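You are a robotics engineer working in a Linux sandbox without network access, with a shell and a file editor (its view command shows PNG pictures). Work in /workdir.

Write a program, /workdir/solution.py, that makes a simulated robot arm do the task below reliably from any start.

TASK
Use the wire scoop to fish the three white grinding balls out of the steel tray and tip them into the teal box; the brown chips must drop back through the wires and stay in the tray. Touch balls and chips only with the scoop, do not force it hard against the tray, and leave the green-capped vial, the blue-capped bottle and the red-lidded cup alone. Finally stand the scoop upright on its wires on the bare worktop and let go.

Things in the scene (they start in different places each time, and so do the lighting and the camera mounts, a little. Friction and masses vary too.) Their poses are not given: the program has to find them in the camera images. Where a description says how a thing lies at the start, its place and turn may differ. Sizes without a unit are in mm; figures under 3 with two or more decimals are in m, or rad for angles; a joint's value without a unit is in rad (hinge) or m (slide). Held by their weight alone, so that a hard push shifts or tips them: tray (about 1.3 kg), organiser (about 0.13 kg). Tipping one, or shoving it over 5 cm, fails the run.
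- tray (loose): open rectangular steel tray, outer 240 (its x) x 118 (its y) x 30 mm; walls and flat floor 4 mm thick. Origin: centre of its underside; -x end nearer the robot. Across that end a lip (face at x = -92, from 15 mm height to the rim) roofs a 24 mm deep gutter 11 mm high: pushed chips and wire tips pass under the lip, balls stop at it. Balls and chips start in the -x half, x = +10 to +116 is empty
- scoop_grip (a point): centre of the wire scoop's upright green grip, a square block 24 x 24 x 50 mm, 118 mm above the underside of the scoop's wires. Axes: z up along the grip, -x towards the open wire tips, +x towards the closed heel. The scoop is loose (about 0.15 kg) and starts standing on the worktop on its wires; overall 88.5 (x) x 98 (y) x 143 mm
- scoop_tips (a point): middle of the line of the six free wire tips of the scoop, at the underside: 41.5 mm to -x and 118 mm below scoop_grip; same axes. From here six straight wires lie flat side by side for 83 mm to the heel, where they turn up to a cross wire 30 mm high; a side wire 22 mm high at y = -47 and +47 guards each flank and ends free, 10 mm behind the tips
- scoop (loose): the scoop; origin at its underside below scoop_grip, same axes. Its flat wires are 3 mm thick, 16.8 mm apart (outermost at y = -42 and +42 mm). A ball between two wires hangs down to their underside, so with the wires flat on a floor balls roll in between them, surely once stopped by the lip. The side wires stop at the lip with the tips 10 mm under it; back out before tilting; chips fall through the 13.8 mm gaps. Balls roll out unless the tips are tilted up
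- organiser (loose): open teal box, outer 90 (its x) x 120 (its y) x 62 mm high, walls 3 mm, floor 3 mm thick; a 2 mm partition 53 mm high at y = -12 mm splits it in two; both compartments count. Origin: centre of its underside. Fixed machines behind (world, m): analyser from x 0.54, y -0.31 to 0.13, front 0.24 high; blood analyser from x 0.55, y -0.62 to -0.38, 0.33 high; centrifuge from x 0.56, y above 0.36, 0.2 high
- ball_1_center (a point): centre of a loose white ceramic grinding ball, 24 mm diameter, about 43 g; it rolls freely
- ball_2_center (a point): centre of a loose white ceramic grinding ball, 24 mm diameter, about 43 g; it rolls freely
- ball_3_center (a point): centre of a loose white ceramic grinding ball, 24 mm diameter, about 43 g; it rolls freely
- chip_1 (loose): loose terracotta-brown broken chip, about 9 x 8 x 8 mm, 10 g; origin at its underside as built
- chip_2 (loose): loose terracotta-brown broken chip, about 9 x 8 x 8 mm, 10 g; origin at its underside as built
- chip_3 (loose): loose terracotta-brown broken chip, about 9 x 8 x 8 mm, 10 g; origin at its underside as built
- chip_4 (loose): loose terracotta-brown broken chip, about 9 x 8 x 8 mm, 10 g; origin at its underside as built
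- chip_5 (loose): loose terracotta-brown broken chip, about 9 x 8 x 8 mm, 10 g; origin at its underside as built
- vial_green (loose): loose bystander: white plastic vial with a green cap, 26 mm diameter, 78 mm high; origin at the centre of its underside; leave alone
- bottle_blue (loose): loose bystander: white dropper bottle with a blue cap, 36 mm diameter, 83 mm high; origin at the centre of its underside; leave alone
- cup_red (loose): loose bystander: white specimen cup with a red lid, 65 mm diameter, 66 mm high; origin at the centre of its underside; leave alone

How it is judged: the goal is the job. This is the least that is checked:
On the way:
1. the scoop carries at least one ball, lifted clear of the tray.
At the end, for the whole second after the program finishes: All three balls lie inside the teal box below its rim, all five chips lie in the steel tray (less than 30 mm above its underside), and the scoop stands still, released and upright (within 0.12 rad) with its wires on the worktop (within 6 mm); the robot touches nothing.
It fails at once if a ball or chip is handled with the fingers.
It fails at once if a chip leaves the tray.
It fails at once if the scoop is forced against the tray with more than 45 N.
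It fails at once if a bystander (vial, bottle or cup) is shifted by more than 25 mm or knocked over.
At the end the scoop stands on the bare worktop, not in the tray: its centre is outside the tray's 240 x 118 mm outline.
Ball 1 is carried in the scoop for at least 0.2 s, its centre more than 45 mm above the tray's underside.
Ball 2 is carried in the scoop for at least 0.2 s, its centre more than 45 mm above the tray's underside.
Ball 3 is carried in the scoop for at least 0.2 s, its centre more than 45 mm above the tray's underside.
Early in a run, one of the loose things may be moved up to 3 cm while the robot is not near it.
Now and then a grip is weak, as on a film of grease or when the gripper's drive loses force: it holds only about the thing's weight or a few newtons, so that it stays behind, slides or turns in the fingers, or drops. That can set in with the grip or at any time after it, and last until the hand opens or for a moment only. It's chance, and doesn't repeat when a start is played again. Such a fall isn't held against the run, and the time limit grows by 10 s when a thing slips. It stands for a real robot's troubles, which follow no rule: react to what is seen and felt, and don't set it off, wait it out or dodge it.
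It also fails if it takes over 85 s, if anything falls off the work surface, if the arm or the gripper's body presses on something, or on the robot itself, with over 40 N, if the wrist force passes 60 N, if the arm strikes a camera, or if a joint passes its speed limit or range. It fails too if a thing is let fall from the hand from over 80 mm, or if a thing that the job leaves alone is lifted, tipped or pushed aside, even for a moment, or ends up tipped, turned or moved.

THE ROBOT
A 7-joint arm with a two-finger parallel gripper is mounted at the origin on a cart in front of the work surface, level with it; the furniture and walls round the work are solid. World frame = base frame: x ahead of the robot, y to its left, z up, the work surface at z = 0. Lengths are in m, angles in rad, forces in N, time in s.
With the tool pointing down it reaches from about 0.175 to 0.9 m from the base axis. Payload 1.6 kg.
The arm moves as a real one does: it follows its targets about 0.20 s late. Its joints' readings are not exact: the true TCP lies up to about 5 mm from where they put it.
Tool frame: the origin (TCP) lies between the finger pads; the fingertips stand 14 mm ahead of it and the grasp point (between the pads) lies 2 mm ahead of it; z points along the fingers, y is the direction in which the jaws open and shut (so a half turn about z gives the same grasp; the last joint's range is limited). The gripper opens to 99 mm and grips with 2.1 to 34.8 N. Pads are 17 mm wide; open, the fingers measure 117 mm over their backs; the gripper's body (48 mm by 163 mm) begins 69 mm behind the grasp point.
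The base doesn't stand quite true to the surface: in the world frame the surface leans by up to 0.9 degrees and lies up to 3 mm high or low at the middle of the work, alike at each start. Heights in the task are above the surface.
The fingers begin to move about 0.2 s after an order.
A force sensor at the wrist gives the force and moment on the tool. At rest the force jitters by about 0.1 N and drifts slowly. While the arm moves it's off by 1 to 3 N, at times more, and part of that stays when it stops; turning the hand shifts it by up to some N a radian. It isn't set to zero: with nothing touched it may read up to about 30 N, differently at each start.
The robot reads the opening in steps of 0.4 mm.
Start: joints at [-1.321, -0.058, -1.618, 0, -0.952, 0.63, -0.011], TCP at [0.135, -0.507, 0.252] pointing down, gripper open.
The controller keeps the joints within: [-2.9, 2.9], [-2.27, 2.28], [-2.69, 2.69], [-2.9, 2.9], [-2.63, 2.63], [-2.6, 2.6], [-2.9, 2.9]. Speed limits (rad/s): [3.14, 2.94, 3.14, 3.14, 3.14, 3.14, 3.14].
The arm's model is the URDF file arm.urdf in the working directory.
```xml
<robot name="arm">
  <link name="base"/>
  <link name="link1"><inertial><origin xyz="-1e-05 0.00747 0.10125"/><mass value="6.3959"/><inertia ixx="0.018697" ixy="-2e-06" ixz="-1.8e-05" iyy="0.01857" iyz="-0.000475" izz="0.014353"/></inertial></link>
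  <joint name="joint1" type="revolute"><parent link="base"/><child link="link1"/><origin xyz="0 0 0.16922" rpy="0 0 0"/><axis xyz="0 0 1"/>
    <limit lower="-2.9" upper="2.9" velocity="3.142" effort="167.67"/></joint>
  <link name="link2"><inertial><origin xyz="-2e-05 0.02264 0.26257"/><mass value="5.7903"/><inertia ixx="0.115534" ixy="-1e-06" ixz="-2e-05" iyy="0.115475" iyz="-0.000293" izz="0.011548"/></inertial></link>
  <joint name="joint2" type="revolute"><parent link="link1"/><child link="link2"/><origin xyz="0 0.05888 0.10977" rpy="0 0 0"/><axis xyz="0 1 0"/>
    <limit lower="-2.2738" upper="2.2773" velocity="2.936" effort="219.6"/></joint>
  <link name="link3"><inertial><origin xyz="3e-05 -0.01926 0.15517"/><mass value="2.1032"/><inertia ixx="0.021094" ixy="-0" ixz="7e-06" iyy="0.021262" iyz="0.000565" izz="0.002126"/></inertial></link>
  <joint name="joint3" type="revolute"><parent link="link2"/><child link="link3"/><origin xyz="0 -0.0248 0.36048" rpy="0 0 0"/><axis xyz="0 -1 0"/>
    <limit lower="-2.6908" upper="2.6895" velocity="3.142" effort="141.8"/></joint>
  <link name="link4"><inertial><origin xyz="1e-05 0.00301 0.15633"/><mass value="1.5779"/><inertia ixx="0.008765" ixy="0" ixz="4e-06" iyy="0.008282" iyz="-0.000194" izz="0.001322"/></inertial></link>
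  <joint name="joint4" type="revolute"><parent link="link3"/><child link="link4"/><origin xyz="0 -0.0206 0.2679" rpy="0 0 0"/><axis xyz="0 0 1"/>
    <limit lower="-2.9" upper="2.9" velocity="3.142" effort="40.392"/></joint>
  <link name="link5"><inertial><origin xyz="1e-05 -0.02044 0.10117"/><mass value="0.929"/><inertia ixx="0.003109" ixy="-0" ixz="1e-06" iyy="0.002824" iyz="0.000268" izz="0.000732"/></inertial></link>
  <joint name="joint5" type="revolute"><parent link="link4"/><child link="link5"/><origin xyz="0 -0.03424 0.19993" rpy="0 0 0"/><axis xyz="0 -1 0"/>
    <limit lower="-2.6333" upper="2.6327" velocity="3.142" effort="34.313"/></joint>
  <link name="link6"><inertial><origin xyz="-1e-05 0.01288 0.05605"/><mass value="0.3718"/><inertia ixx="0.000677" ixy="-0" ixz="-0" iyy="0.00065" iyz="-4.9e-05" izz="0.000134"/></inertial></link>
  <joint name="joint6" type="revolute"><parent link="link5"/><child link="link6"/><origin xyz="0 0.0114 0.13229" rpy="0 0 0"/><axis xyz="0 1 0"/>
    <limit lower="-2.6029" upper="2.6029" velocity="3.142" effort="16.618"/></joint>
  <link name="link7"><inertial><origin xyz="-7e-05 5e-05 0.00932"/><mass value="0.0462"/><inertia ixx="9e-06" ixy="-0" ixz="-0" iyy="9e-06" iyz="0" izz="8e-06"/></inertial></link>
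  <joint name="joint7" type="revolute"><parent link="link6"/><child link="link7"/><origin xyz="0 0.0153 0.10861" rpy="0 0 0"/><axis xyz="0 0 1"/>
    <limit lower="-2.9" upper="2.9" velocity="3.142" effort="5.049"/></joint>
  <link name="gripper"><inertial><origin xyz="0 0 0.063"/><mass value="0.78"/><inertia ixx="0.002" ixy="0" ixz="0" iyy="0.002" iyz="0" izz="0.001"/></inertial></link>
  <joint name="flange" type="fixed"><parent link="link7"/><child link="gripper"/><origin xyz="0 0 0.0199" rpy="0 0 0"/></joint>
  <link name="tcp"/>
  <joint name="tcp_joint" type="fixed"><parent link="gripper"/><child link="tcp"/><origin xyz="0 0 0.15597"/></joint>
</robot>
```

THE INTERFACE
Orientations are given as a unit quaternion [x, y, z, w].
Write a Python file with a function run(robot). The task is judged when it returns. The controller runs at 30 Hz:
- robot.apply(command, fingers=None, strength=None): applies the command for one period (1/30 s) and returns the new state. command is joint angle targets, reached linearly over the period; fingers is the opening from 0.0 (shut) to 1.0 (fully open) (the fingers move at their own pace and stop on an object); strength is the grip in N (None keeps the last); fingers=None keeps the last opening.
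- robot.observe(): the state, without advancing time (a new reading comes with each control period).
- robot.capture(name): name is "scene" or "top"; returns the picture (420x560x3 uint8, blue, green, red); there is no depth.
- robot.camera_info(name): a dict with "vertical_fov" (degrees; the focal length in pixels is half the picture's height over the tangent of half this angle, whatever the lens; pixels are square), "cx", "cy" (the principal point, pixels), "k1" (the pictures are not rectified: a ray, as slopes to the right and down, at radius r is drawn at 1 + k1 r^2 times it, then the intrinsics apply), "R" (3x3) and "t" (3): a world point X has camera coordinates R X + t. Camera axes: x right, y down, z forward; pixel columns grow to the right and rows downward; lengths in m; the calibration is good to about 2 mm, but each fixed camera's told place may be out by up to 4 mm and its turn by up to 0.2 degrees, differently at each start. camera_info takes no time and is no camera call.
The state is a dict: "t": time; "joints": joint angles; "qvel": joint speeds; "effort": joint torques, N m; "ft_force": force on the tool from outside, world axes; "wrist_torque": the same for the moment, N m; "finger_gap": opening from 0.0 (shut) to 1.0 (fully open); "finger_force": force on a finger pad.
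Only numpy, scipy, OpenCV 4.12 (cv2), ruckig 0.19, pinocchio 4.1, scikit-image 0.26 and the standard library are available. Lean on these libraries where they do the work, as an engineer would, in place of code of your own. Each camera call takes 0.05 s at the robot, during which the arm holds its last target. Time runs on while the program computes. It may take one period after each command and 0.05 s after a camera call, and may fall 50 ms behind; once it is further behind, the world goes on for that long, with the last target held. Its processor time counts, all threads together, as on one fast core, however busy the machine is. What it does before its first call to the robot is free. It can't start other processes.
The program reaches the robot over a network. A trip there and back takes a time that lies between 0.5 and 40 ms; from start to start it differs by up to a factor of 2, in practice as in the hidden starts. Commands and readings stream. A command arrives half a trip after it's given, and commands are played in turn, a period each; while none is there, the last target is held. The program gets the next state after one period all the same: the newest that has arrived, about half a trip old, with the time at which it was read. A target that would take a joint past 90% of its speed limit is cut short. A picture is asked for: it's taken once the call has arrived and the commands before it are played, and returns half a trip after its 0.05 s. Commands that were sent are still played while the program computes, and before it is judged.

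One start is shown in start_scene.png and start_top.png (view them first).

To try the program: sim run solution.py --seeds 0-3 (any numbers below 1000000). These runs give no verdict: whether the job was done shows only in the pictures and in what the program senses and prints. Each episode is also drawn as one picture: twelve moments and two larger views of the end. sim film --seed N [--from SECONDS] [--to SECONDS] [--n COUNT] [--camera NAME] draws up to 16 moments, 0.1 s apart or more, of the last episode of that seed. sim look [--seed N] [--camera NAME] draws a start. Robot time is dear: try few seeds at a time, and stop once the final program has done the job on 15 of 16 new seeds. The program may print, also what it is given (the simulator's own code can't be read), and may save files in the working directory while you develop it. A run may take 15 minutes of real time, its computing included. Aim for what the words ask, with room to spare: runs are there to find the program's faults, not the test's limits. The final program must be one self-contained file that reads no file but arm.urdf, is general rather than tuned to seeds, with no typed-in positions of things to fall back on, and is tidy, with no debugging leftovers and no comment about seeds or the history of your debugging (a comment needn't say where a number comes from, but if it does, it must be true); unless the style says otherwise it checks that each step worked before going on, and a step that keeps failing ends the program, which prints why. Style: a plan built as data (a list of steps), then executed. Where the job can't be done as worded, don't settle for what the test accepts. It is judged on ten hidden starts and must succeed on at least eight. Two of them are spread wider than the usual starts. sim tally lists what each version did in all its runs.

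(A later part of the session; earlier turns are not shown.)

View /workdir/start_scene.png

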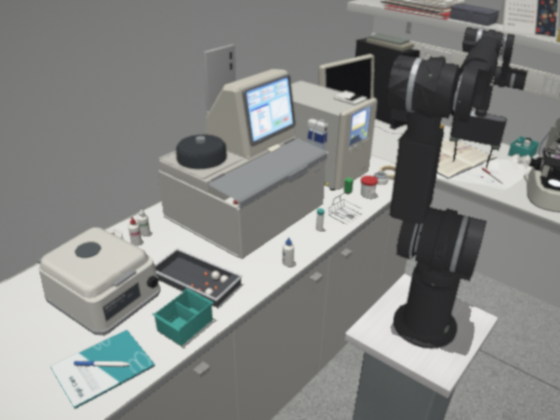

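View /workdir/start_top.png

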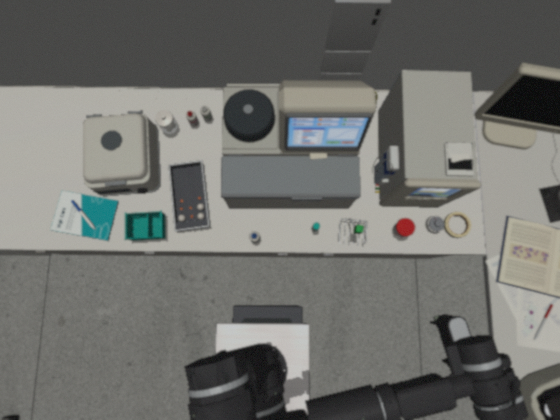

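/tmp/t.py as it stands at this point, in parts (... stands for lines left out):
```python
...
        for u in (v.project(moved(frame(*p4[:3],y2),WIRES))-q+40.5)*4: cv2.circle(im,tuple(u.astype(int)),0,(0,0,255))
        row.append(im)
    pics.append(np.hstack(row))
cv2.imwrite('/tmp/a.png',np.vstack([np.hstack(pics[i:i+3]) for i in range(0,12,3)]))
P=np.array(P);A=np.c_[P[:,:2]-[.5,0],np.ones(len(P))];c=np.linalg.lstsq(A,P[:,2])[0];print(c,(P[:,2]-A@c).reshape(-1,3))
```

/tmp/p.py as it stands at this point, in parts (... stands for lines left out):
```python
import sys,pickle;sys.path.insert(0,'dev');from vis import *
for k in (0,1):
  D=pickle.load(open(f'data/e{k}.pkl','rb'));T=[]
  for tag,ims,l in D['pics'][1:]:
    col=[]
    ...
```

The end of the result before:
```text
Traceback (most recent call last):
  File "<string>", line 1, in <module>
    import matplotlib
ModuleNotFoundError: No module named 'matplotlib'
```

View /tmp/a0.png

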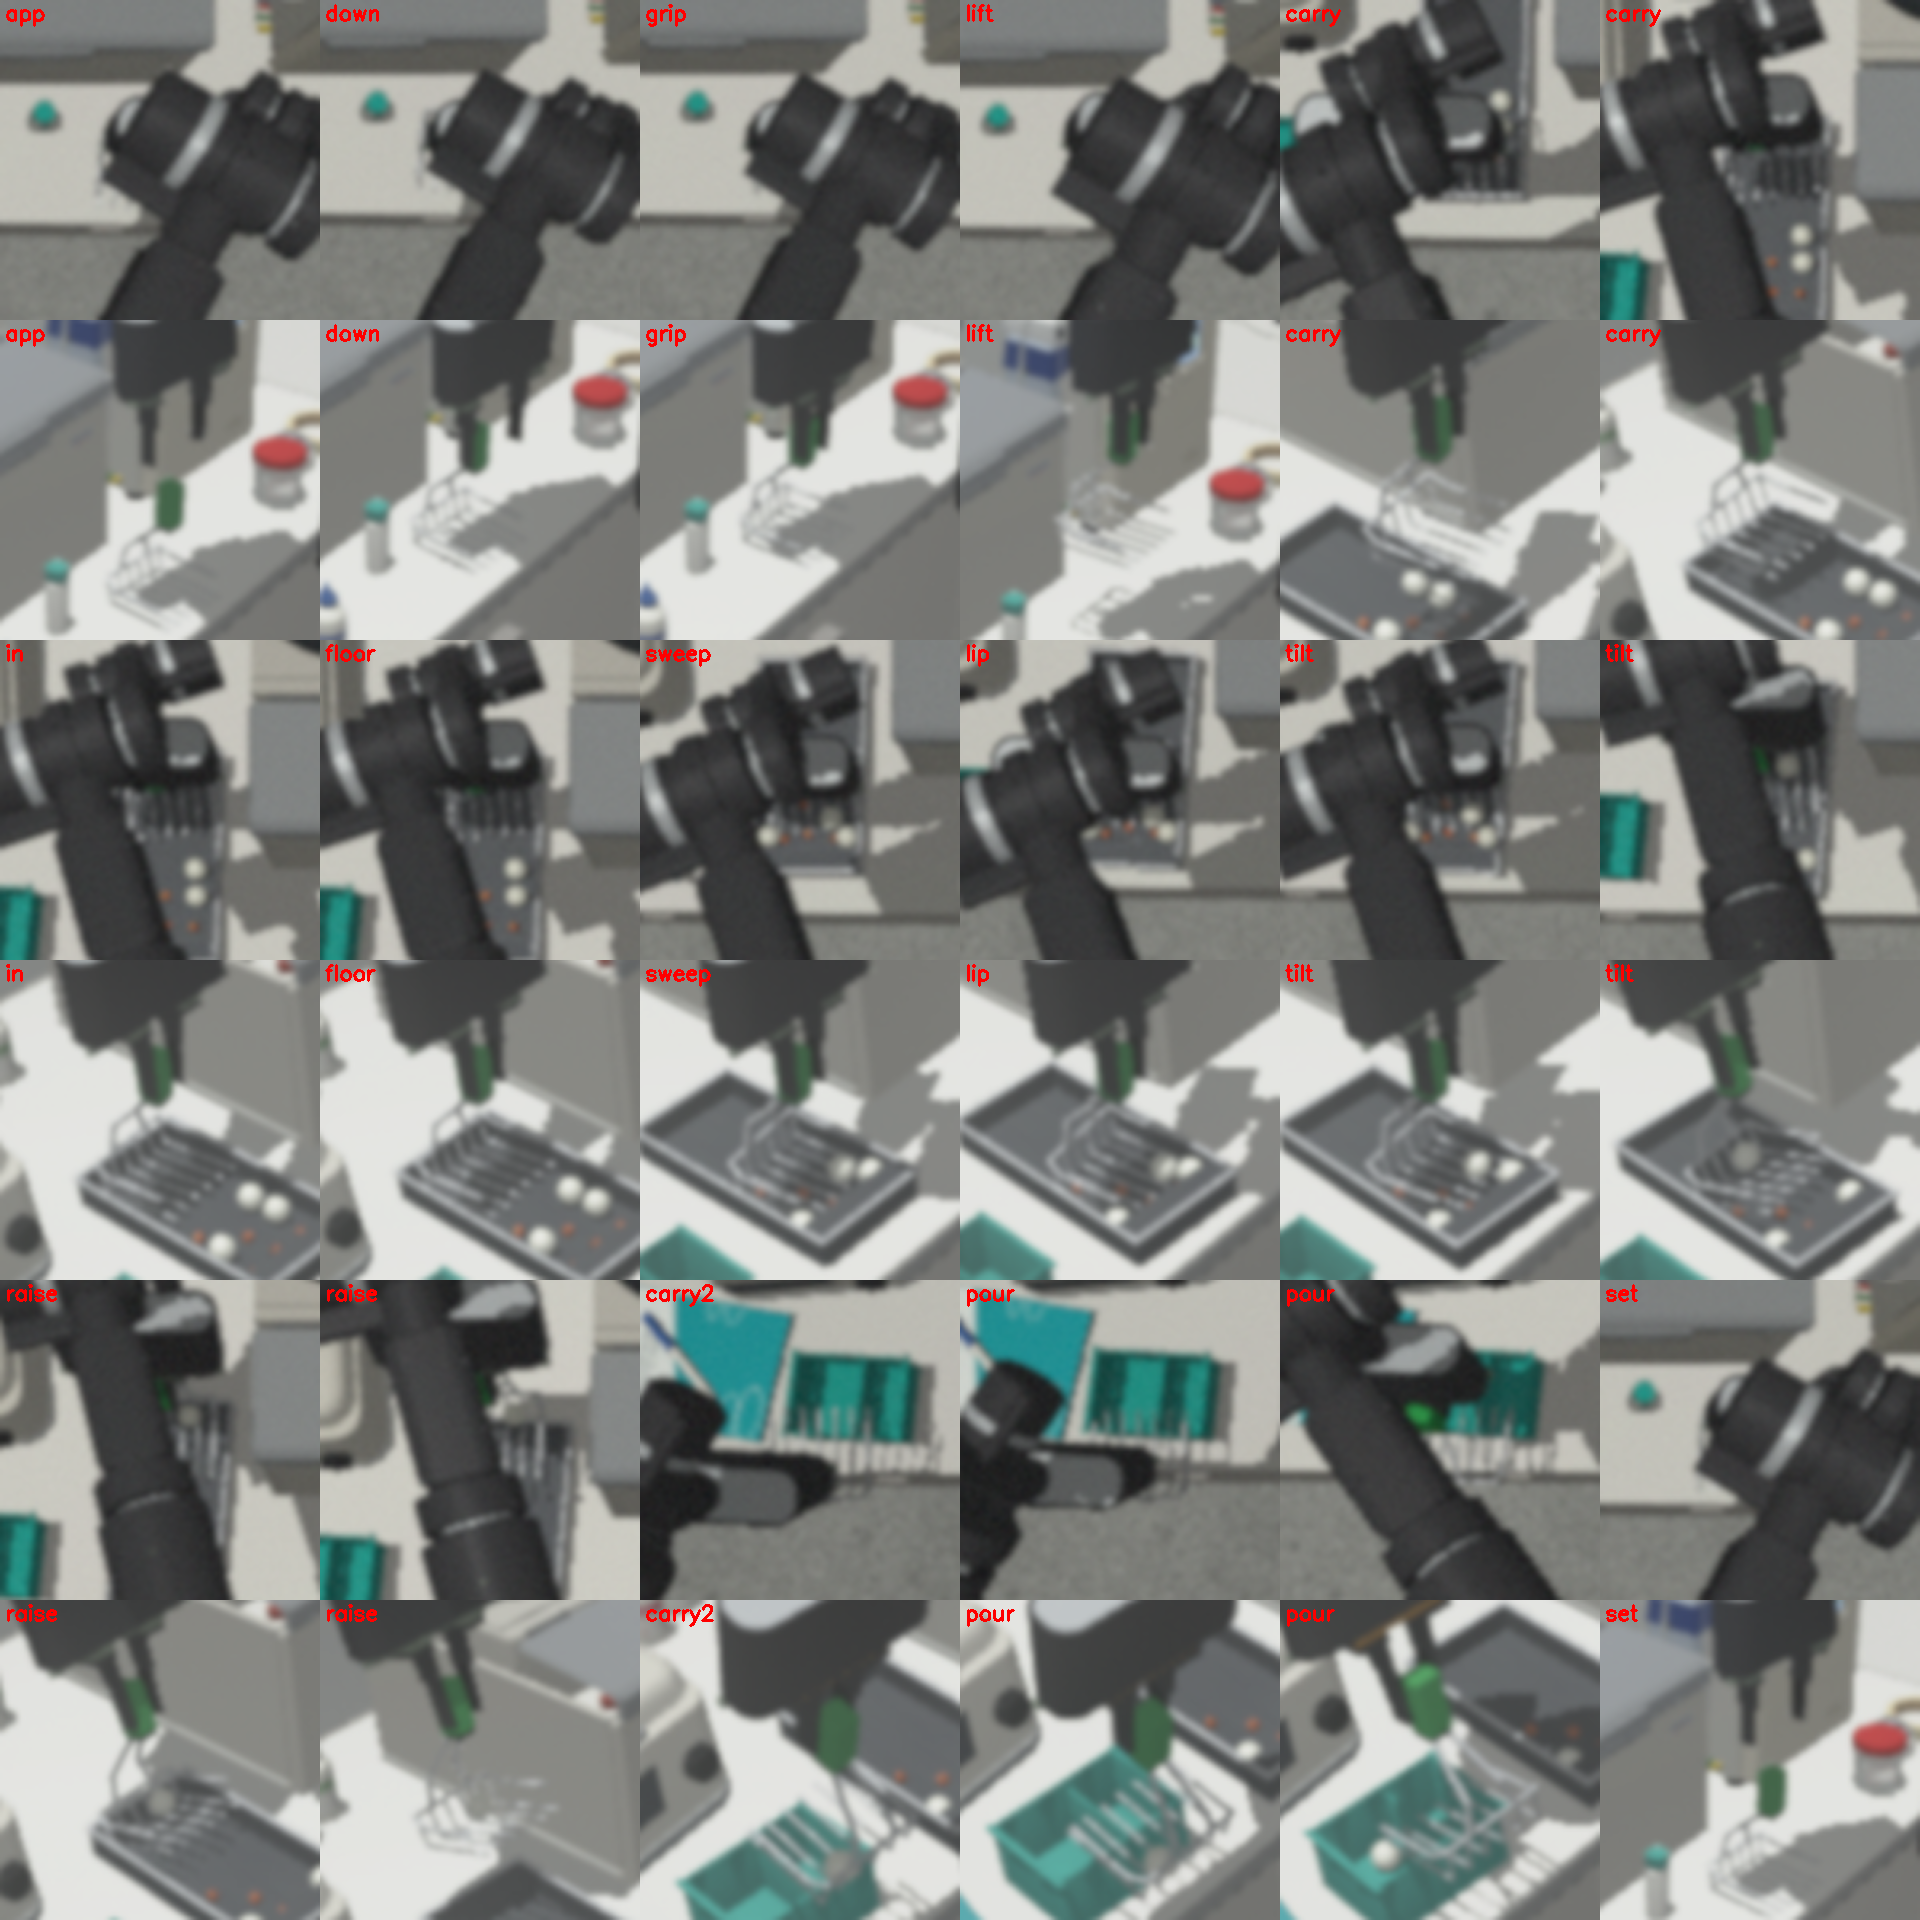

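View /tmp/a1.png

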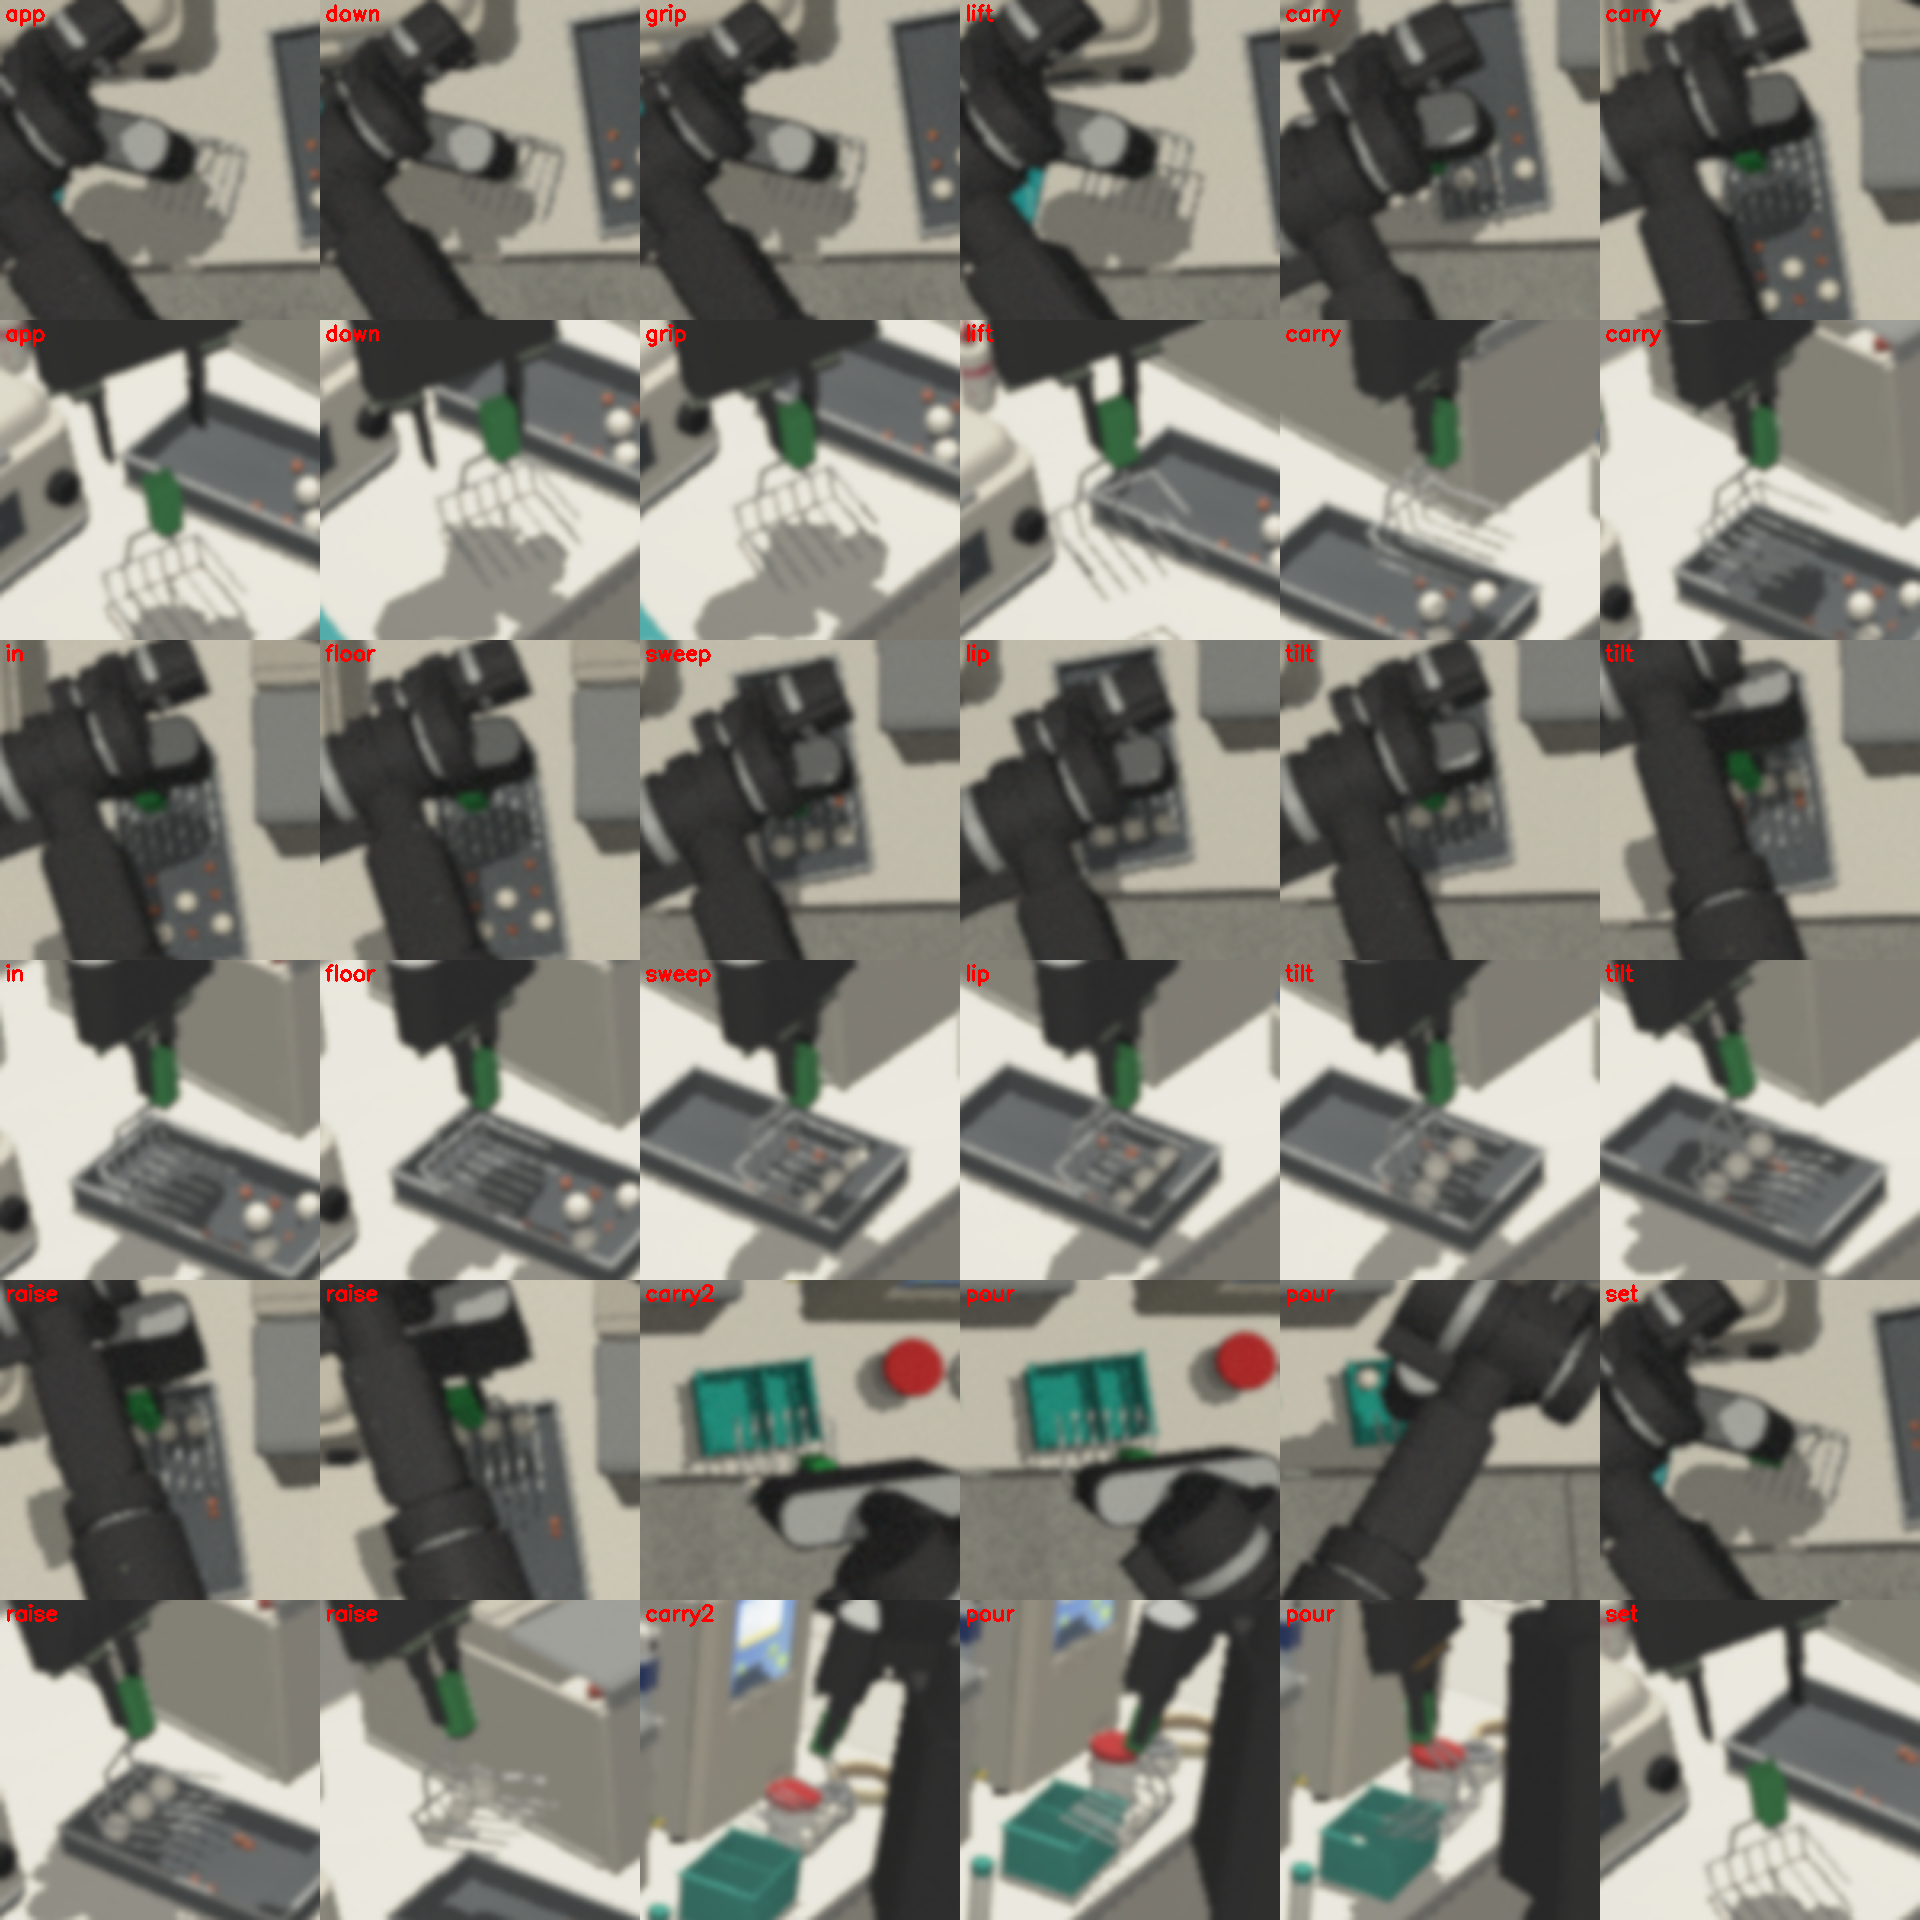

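```bash
cd /workdir; cat > dev/plot.py <<'E'
import sys,pickle,numpy as np,cv2
def plot(L,t0=0,t1=99,out='/tmp/a.png'):
    L=[l for l in L if t0<=l['t']<=t1];t=np.array([l['t'] for l in L]);g=lambda k:np.array([l[k] for l in L])
    F=g('ft_force');M=g('wrist_torque');at=g('at')[:,:3,3]
    rows=[('F',F-F[0]),('M',M-M[0]),('finger',np.c_[g('finger_force'),g('finger_gap')*99]),('z mm',np.c_[at[:,2],g('cmd')[:,2]]*1e3),('xy',at[:,:2]*1e3),('q',g('joints')[:,[1,3,4,5,6]])]
    W,H=1900,260;im=np.full((H*len(rows),W,3),255,'u1');X=60+(t-t[0])/(t[-1]-t[0])*(W-70)
    for r,(n,Y) in enumerate(rows):
        lo,hi=Y.min(),Y.max()+1e-6
        for v in np.linspace(lo,hi,5):
            y=int(r*H+H-15-(v-lo)/(hi-lo)*(H-30));cv2.line(im,(60,y),(W,y),(220,)*3);cv2.putText(im,'%.2f'%v,(0,y),0,.45,(0,0,0))
        for k in range(Y.shape[1]):cv2.polylines(im,[np.c_[X,r*H+H-15-(Y[:,k]-lo)/(hi-lo)*(H-30)].astype('i4')],False,[(0,0,255),(0,160,0),(255,0,0),(0,0,0),(200,0,200)][k],1,cv2.LINE_AA)
        cv2.putText(im,n,(70,r*H+40),0,.7,(0,0,0))
    for i,l in enumerate(L):
        if i==0 or l['tag']!=L[i-1]['tag']:cv2.line(im,(int(X[i]),0),(int(X[i]),9999),(170,)*3);cv2.putText(im,'%s %.1f'%(l['tag'][:9],t[i]),(int(X[i]),12+i%3*12),0,.45,(0,0,0))
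    cv2.imwrite(out,im)
if __name__=='__main__':
    a=sys.argv;plot(pickle.load(open(a[1],'rb'))['log'],float(a[2]),float(a[3]),a[4])
E
python3 dev/plot.py data/e0.pkl 0 99 /tmp/a0.png;python3 dev/plot.py data/e1.pkl 0 99 /tmp/a1.png
python3 - <<'E'
import pickle,numpy as np
np.set_printoptions(precision=3,suppress=True,linewidth=200)
for k in (0,1):
  L=pickle.load(open(f'data/e{k}.pkl','rb'))['log']
  for tag in('floor','lip','set'):
    S=[l for l in L if l['tag']==tag];print(k,tag)
    for l in (S[-26:] if tag!='set' else S[-95:-65])[::2]:print('%.2f'%l['t'],l['cmd'][:3]*1e3,l['at'][:3,3]*1e3,l['ft_force']-S[9]['ft_force'],l['wrist_torque']-S[9]['wrist_torque'])
E
```

View /tmp/a0.png

View /tmp/a1.png

```text
0 floor
14.85 [611.489 239.399  11.8  ] [611.455 239.418  12.977] [-0.018 -0.481 -0.176] [0.004 0.003 0.005]
14.92 [611.489 239.399  11.4  ] [611.463 239.42   12.585] [ 0.212 -0.685 -0.363] [-0.002  0.001  0.009]
14.98 [611.489 239.399  11.   ] [611.467 239.423  12.191] [-0.085 -0.243 -0.271] [0.005 0.002 0.01 ]
15.05 [611.489 239.399  10.6  ] [611.473 239.427  11.793] [ 0.088 -0.562  0.195] [-0.01   0.006 -0.005]
15.12 [611.489 239.399  10.2  ] [611.478 239.431  11.401] [ 0.16  -0.279  0.273] [0.006 0.01  0.011]
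15.18 [611.489 239.399   9.8  ] [611.689 239.515  11.184] [-0.058  0.258  1.892] [-0.017  0.049  0.003]
15.25 [611.489 239.399   9.4  ] [611.862 239.577  11.089] [-0.026  0.233  2.941] [-0.033  0.086 -0.001]
15.32 [611.489 239.399  11.522] [612.067 239.666  10.948] [-0.154  0.089  4.112] [-0.038  0.099 -0.006]
15.38 [611.489 239.399  11.522] [612.254 239.746  10.838] [-0.193  0.341  4.958] [-0.043  0.111 -0.008]
15.45 [611.489 239.399  11.522] [612.254 239.738  10.839] [0.047 0.49  5.097] [-0.054  0.121 -0.003]
15.52 [611.489 239.399  11.522] [612.197 239.717  10.854] [-0.284  0.268  5.059] [-0.017  0.097 -0.009]
15.58 [611.489 239.399  11.522] [612.058 239.664  10.908] [0.13  0.285 4.426] [ 0.013  0.05  -0.001]
15.65 [611.489 239.399  11.522] [611.941 239.621  10.963] [0.495 0.095 3.897] [0.039 0.028 0.01 ]
0 lip
22.10 [488.489 239.409  11.522] [489.668 239.383  11.508] [0.947 1.772 0.451] [ 0.53  -0.226 -0.008]
22.17 [488.089 239.409  11.522] [489.264 239.385  11.507] [ 0.868  2.057 -0.149] [ 0.532 -0.238 -0.015]
22.23 [487.689 239.409  11.522] [488.873 239.383  11.511] [0.634 1.846 0.236] [ 0.533 -0.22  -0.008]
22.30 [487.289 239.409  11.522] [488.468 239.385  11.508] [ 0.986  2.281 -0.151] [ 0.529 -0.233 -0.005]
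22.37 [486.889 239.409  11.522] [488.069 239.388  11.51 ] [0.986 2.515 0.035] [ 0.529 -0.215 -0.004]
22.43 [486.489 239.409  11.522] [487.667 239.386  11.504] [1.119 2.282 0.076] [ 0.532 -0.229 -0.005]
22.50 [486.089 239.409  11.522] [487.269 239.387  11.505] [ 0.895  1.96  -0.054] [ 0.532 -0.225 -0.004]
22.57 [485.689 239.409  11.522] [486.865 239.386  11.508] [0.945 1.85  0.151] [ 0.525 -0.234 -0.012]
22.63 [485.289 239.409  11.522] [486.468 239.388  11.507] [ 0.702  1.659 -0.199] [ 0.538 -0.231 -0.009]
22.70 [484.889 239.409  11.522] [486.064 239.385  11.508] [ 0.873  2.075 -0.041] [ 0.518 -0.213 -0.009]
22.77 [484.489 239.41   11.522] [485.671 239.384  11.51 ] [0.884 1.693 0.057] [ 0.529 -0.213 -0.008]
22.83 [484.089 239.41   11.522] [485.275 239.387  11.513] [ 1.389  2.171 -0.131] [ 0.529 -0.221 -0.016]
22.90 [483.689 239.41   11.522] [484.873 239.39   11.512] [ 0.946  2.076 -0.168] [ 0.524 -0.23  -0.006]
0 set
45.41 [ 449.933 -261.733    4.4  ] [ 449.926 -261.753    5.599] [ 0.296 -0.184 -0.219] [-0.009 -0.017 -0.002]
45.48 [ 449.933 -261.733    4.   ] [ 449.929 -261.755    5.199] [-0.366 -0.523 -0.267] [-0.013 -0.008 -0.011]
45.54 [ 449.933 -261.733    3.6  ] [ 449.926 -261.749    4.799] [ 0.079 -0.853 -0.373] [-0.001 -0.023 -0.   ]
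45.61 [ 449.933 -261.733    3.2  ] [ 449.924 -261.754    4.401] [-0.197 -0.795 -0.26 ] [-0.002 -0.015  0.   ]
45.67 [ 449.933 -261.733    2.8  ] [ 449.923 -261.752    3.999] [-0.046 -0.509 -0.031] [-0.008 -0.009 -0.019]
45.74 [ 449.933 -261.733    2.4  ] [ 449.923 -261.75     3.599] [-0.101 -0.359 -0.183] [-0.012 -0.008 -0.015]
45.81 [ 449.933 -261.733    2.   ] [ 449.916 -261.749    3.206] [-0.198 -0.451  0.92 ] [-0.015  0.028 -0.003]
45.88 [ 449.933 -261.733    3.583] [ 449.994 -261.796    3.038] [-0.804 -0.31   3.391] [0.024 0.058 0.   ]
45.94 [ 449.933 -261.733    3.583] [ 450.236 -261.938    2.996] [-0.399 -0.125  3.052] [0.049 0.034 0.007]
46.01 [ 449.933 -261.733    3.583] [ 450.312 -261.921    3.094] [ 0.273 -0.24   0.874] [-0.021 -0.073  0.003]
46.08 [ 449.933 -261.733    3.583] [ 450.157 -261.811    3.185] [ 0.177 -0.436  0.204] [-0.033 -0.057 -0.001]
46.14 [ 449.933 -261.733    3.583] [ 449.893 -261.649    3.249] [ 0.022 -0.076  0.19 ] [-0.018 -0.021 -0.004]
46.21 [ 449.933 -261.733    3.583] [ 449.797 -261.593    3.305] [ 0.25  -0.256  0.172] [-0.013 -0.004 -0.008]
46.27 [ 449.933 -261.733    3.583] [ 449.777 -261.578    3.347] [ 0.245 -0.385  0.04 ] [-0.006 -0.004 -0.005]
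46.34 [ 449.933 -261.733    3.583] [ 449.809 -261.601    3.394] [-0.224 -0.26  -0.336] [-0.021 -0.01  -0.009]
1 floor
15.93 [595.784 250.29    6.   ] [595.77  250.299   7.297] [ 0.008  0.362 -0.279] [ 0.003 -0.017 -0.003]
15.99 [595.784 250.29    5.6  ] [595.771 250.295   6.901] [ 0.046 -0.019 -0.13 ] [ 0.    -0.02   0.007]
16.06 [595.784 250.29    5.2  ] [595.775 250.298   6.495] [-0.076 -0.153 -0.56 ] [ 0.007 -0.014  0.008]
16.12 [595.784 250.29    4.8  ] [595.777 250.299   6.098] [-0.351  0.112 -0.269] [ 0.015 -0.019  0.016]
16.19 [595.784 250.29    4.4  ] [595.779 250.305   5.699] [-0.034  0.1   -0.12 ] [ 0.004 -0.015 -0.001]
16.26 [595.784 250.29    4.   ] [595.777 250.303   5.301] [0.062 0.266 0.09 ] [ 0.003 -0.018 -0.004]
16.32 [595.784 250.29    3.6  ] [595.776 250.309   4.912] [-0.199  0.529  1.523] [ 0.     0.019 -0.002]
16.39 [595.784 250.29    5.365] [596.019 250.392   4.869] [-0.634  0.254  3.106] [-0.135  0.102 -0.019]
16.46 [595.784 250.29    5.365] [596.197 250.474   4.835] [-1.373  0.049  5.506] [-0.176  0.22  -0.035]
16.52 [595.784 250.29    5.365] [596.187 250.469   4.838] [-1.014  0.039  4.466] [-0.186  0.142 -0.024]
16.59 [595.784 250.29    5.365] [596.135 250.437   4.859] [-0.511 -0.086  3.031] [-0.185  0.054 -0.018]
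16.66 [595.784 250.29    5.365] [596.089 250.418   4.867] [-0.169  0.049  2.494] [-0.17  -0.015 -0.012]
16.73 [595.784 250.29    5.365] [596.035 250.392   4.873] [-0.089  0.075  1.98 ] [-0.157 -0.065  0.003]
1 lip
21.59 [484.186 231.313   5.365] [485.766 231.642   5.419] [ 0.452 -0.23   0.369] [-0.015 -0.119  0.018]
21.66 [483.791 231.246   5.365] [485.62  231.675   5.488] [ 0.82  -0.08   0.361] [-0.01  -0.211  0.027]
21.73 [483.397 231.179   5.365] [485.475 231.696   5.557] [ 1.065 -0.759  0.765] [-0.022 -0.331  0.012]
21.79 [483.003 231.112   5.365] [485.317 231.719   5.622] [1.839 0.006 0.298] [-0.021 -0.455  0.026]
21.86 [482.608 231.045   5.365] [485.146 231.731   5.685] [ 2.093 -0.157  0.667] [-0.042 -0.59   0.02 ]
21.93 [482.214 230.978   5.365] [484.991 231.698   5.747] [ 2.633 -0.47   0.063] [-0.005 -0.729  0.03 ]
21.99 [481.82  230.911   5.365] [484.823 231.678   5.811] [ 3.13  -0.346  0.569] [ 0.003 -0.887  0.037]
22.06 [485.271 231.498   5.365] [484.576 231.65    5.864] [ 3.568 -0.022 -0.032] [ 0.085 -0.966  0.021]
22.12 [485.271 231.498   5.365] [483.766 231.438   5.798] [ 3.194  0.729 -0.281] [ 0.193 -0.856  0.001]
22.19 [485.271 231.498   5.365] [483.135 231.161   5.672] [2.53  0.649 0.355] [ 0.205 -0.682  0.008]
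22.26 [485.271 231.498   5.365] [483.322 231.244   5.477] [2.503 0.508 0.897] [ 0.081 -0.525  0.014]
22.32 [485.271 231.498   5.365] [483.452 231.306   5.175] [1.506 0.151 0.319] [ 0.057 -0.387 -0.002]
22.39 [485.271 231.498   5.365] [483.559 231.289   4.879] [1.237 0.136 0.542] [ 0.082 -0.297 -0.012]
1 set
45.59 [485.927 399.346   1.4  ] [485.931 399.344   2.7  ] [ 0.277  0.112 -0.243] [ 0.008 -0.007 -0.007]
45.66 [485.927 399.346   1.   ] [485.927 399.346   2.298] [ 0.15   0.082 -0.553] [-0.    -0.003 -0.008]
45.73 [485.927 399.346   0.6  ] [485.928 399.348   1.902] [-0.161 -0.051 -0.734] [ 0.026 -0.009 -0.012]
45.79 [485.927 399.346   0.2  ] [485.931 399.343   1.499] [ 0.246  0.141 -0.475] [ 0.018 -0.008 -0.01 ]
45.86 [485.927 399.346  -0.2  ] [485.926 399.347   1.101] [-0.045  0.121 -0.295] [ 0.005 -0.001 -0.002]
45.92 [485.927 399.346  -0.6  ] [485.929 399.345   0.701] [ 0.208  0.07  -0.499] [ 0.008 -0.006 -0.01 ]
45.99 [485.927 399.346  -1.   ] [485.901 399.332   0.367] [-0.63  -0.245  2.681] [ 0.001  0.076 -0.009]
46.06 [485.927 399.346   0.846] [486.006 399.41    0.331] [-0.926 -0.111  3.505] [-0.041  0.1   -0.001]
46.12 [485.927 399.346   0.846] [486.224 399.593   0.255] [-1.38  -0.14   5.533] [-0.074  0.167 -0.011]
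46.19 [485.927 399.346   0.846] [486.226 399.587   0.278] [-1.211 -0.303  4.104] [-0.042  0.086 -0.004]
46.26 [485.927 399.346   0.846] [486.215 399.579   0.304] [-0.59   0.021  2.558] [ 0.012 -0.009 -0.013]
46.33 [485.927 399.346   0.846] [486.192 399.561   0.313] [-0.496  0.359  1.93 ] [ 0.051 -0.072 -0.014]
46.39 [485.927 399.346   0.846] [486.177 399.542   0.328] [-0.168  0.664  1.304] [ 0.098 -0.132 -0.002]
46.46 [485.927 399.346   0.846] [486.1   399.484   0.346] [0.047 0.702 0.898] [ 0.092 -0.134 -0.007]
46.52 [485.927 399.346   0.846] [485.931 399.346   0.383] [-0.316  0.467  1.073] [ 0.08  -0.114 -0.003]
```

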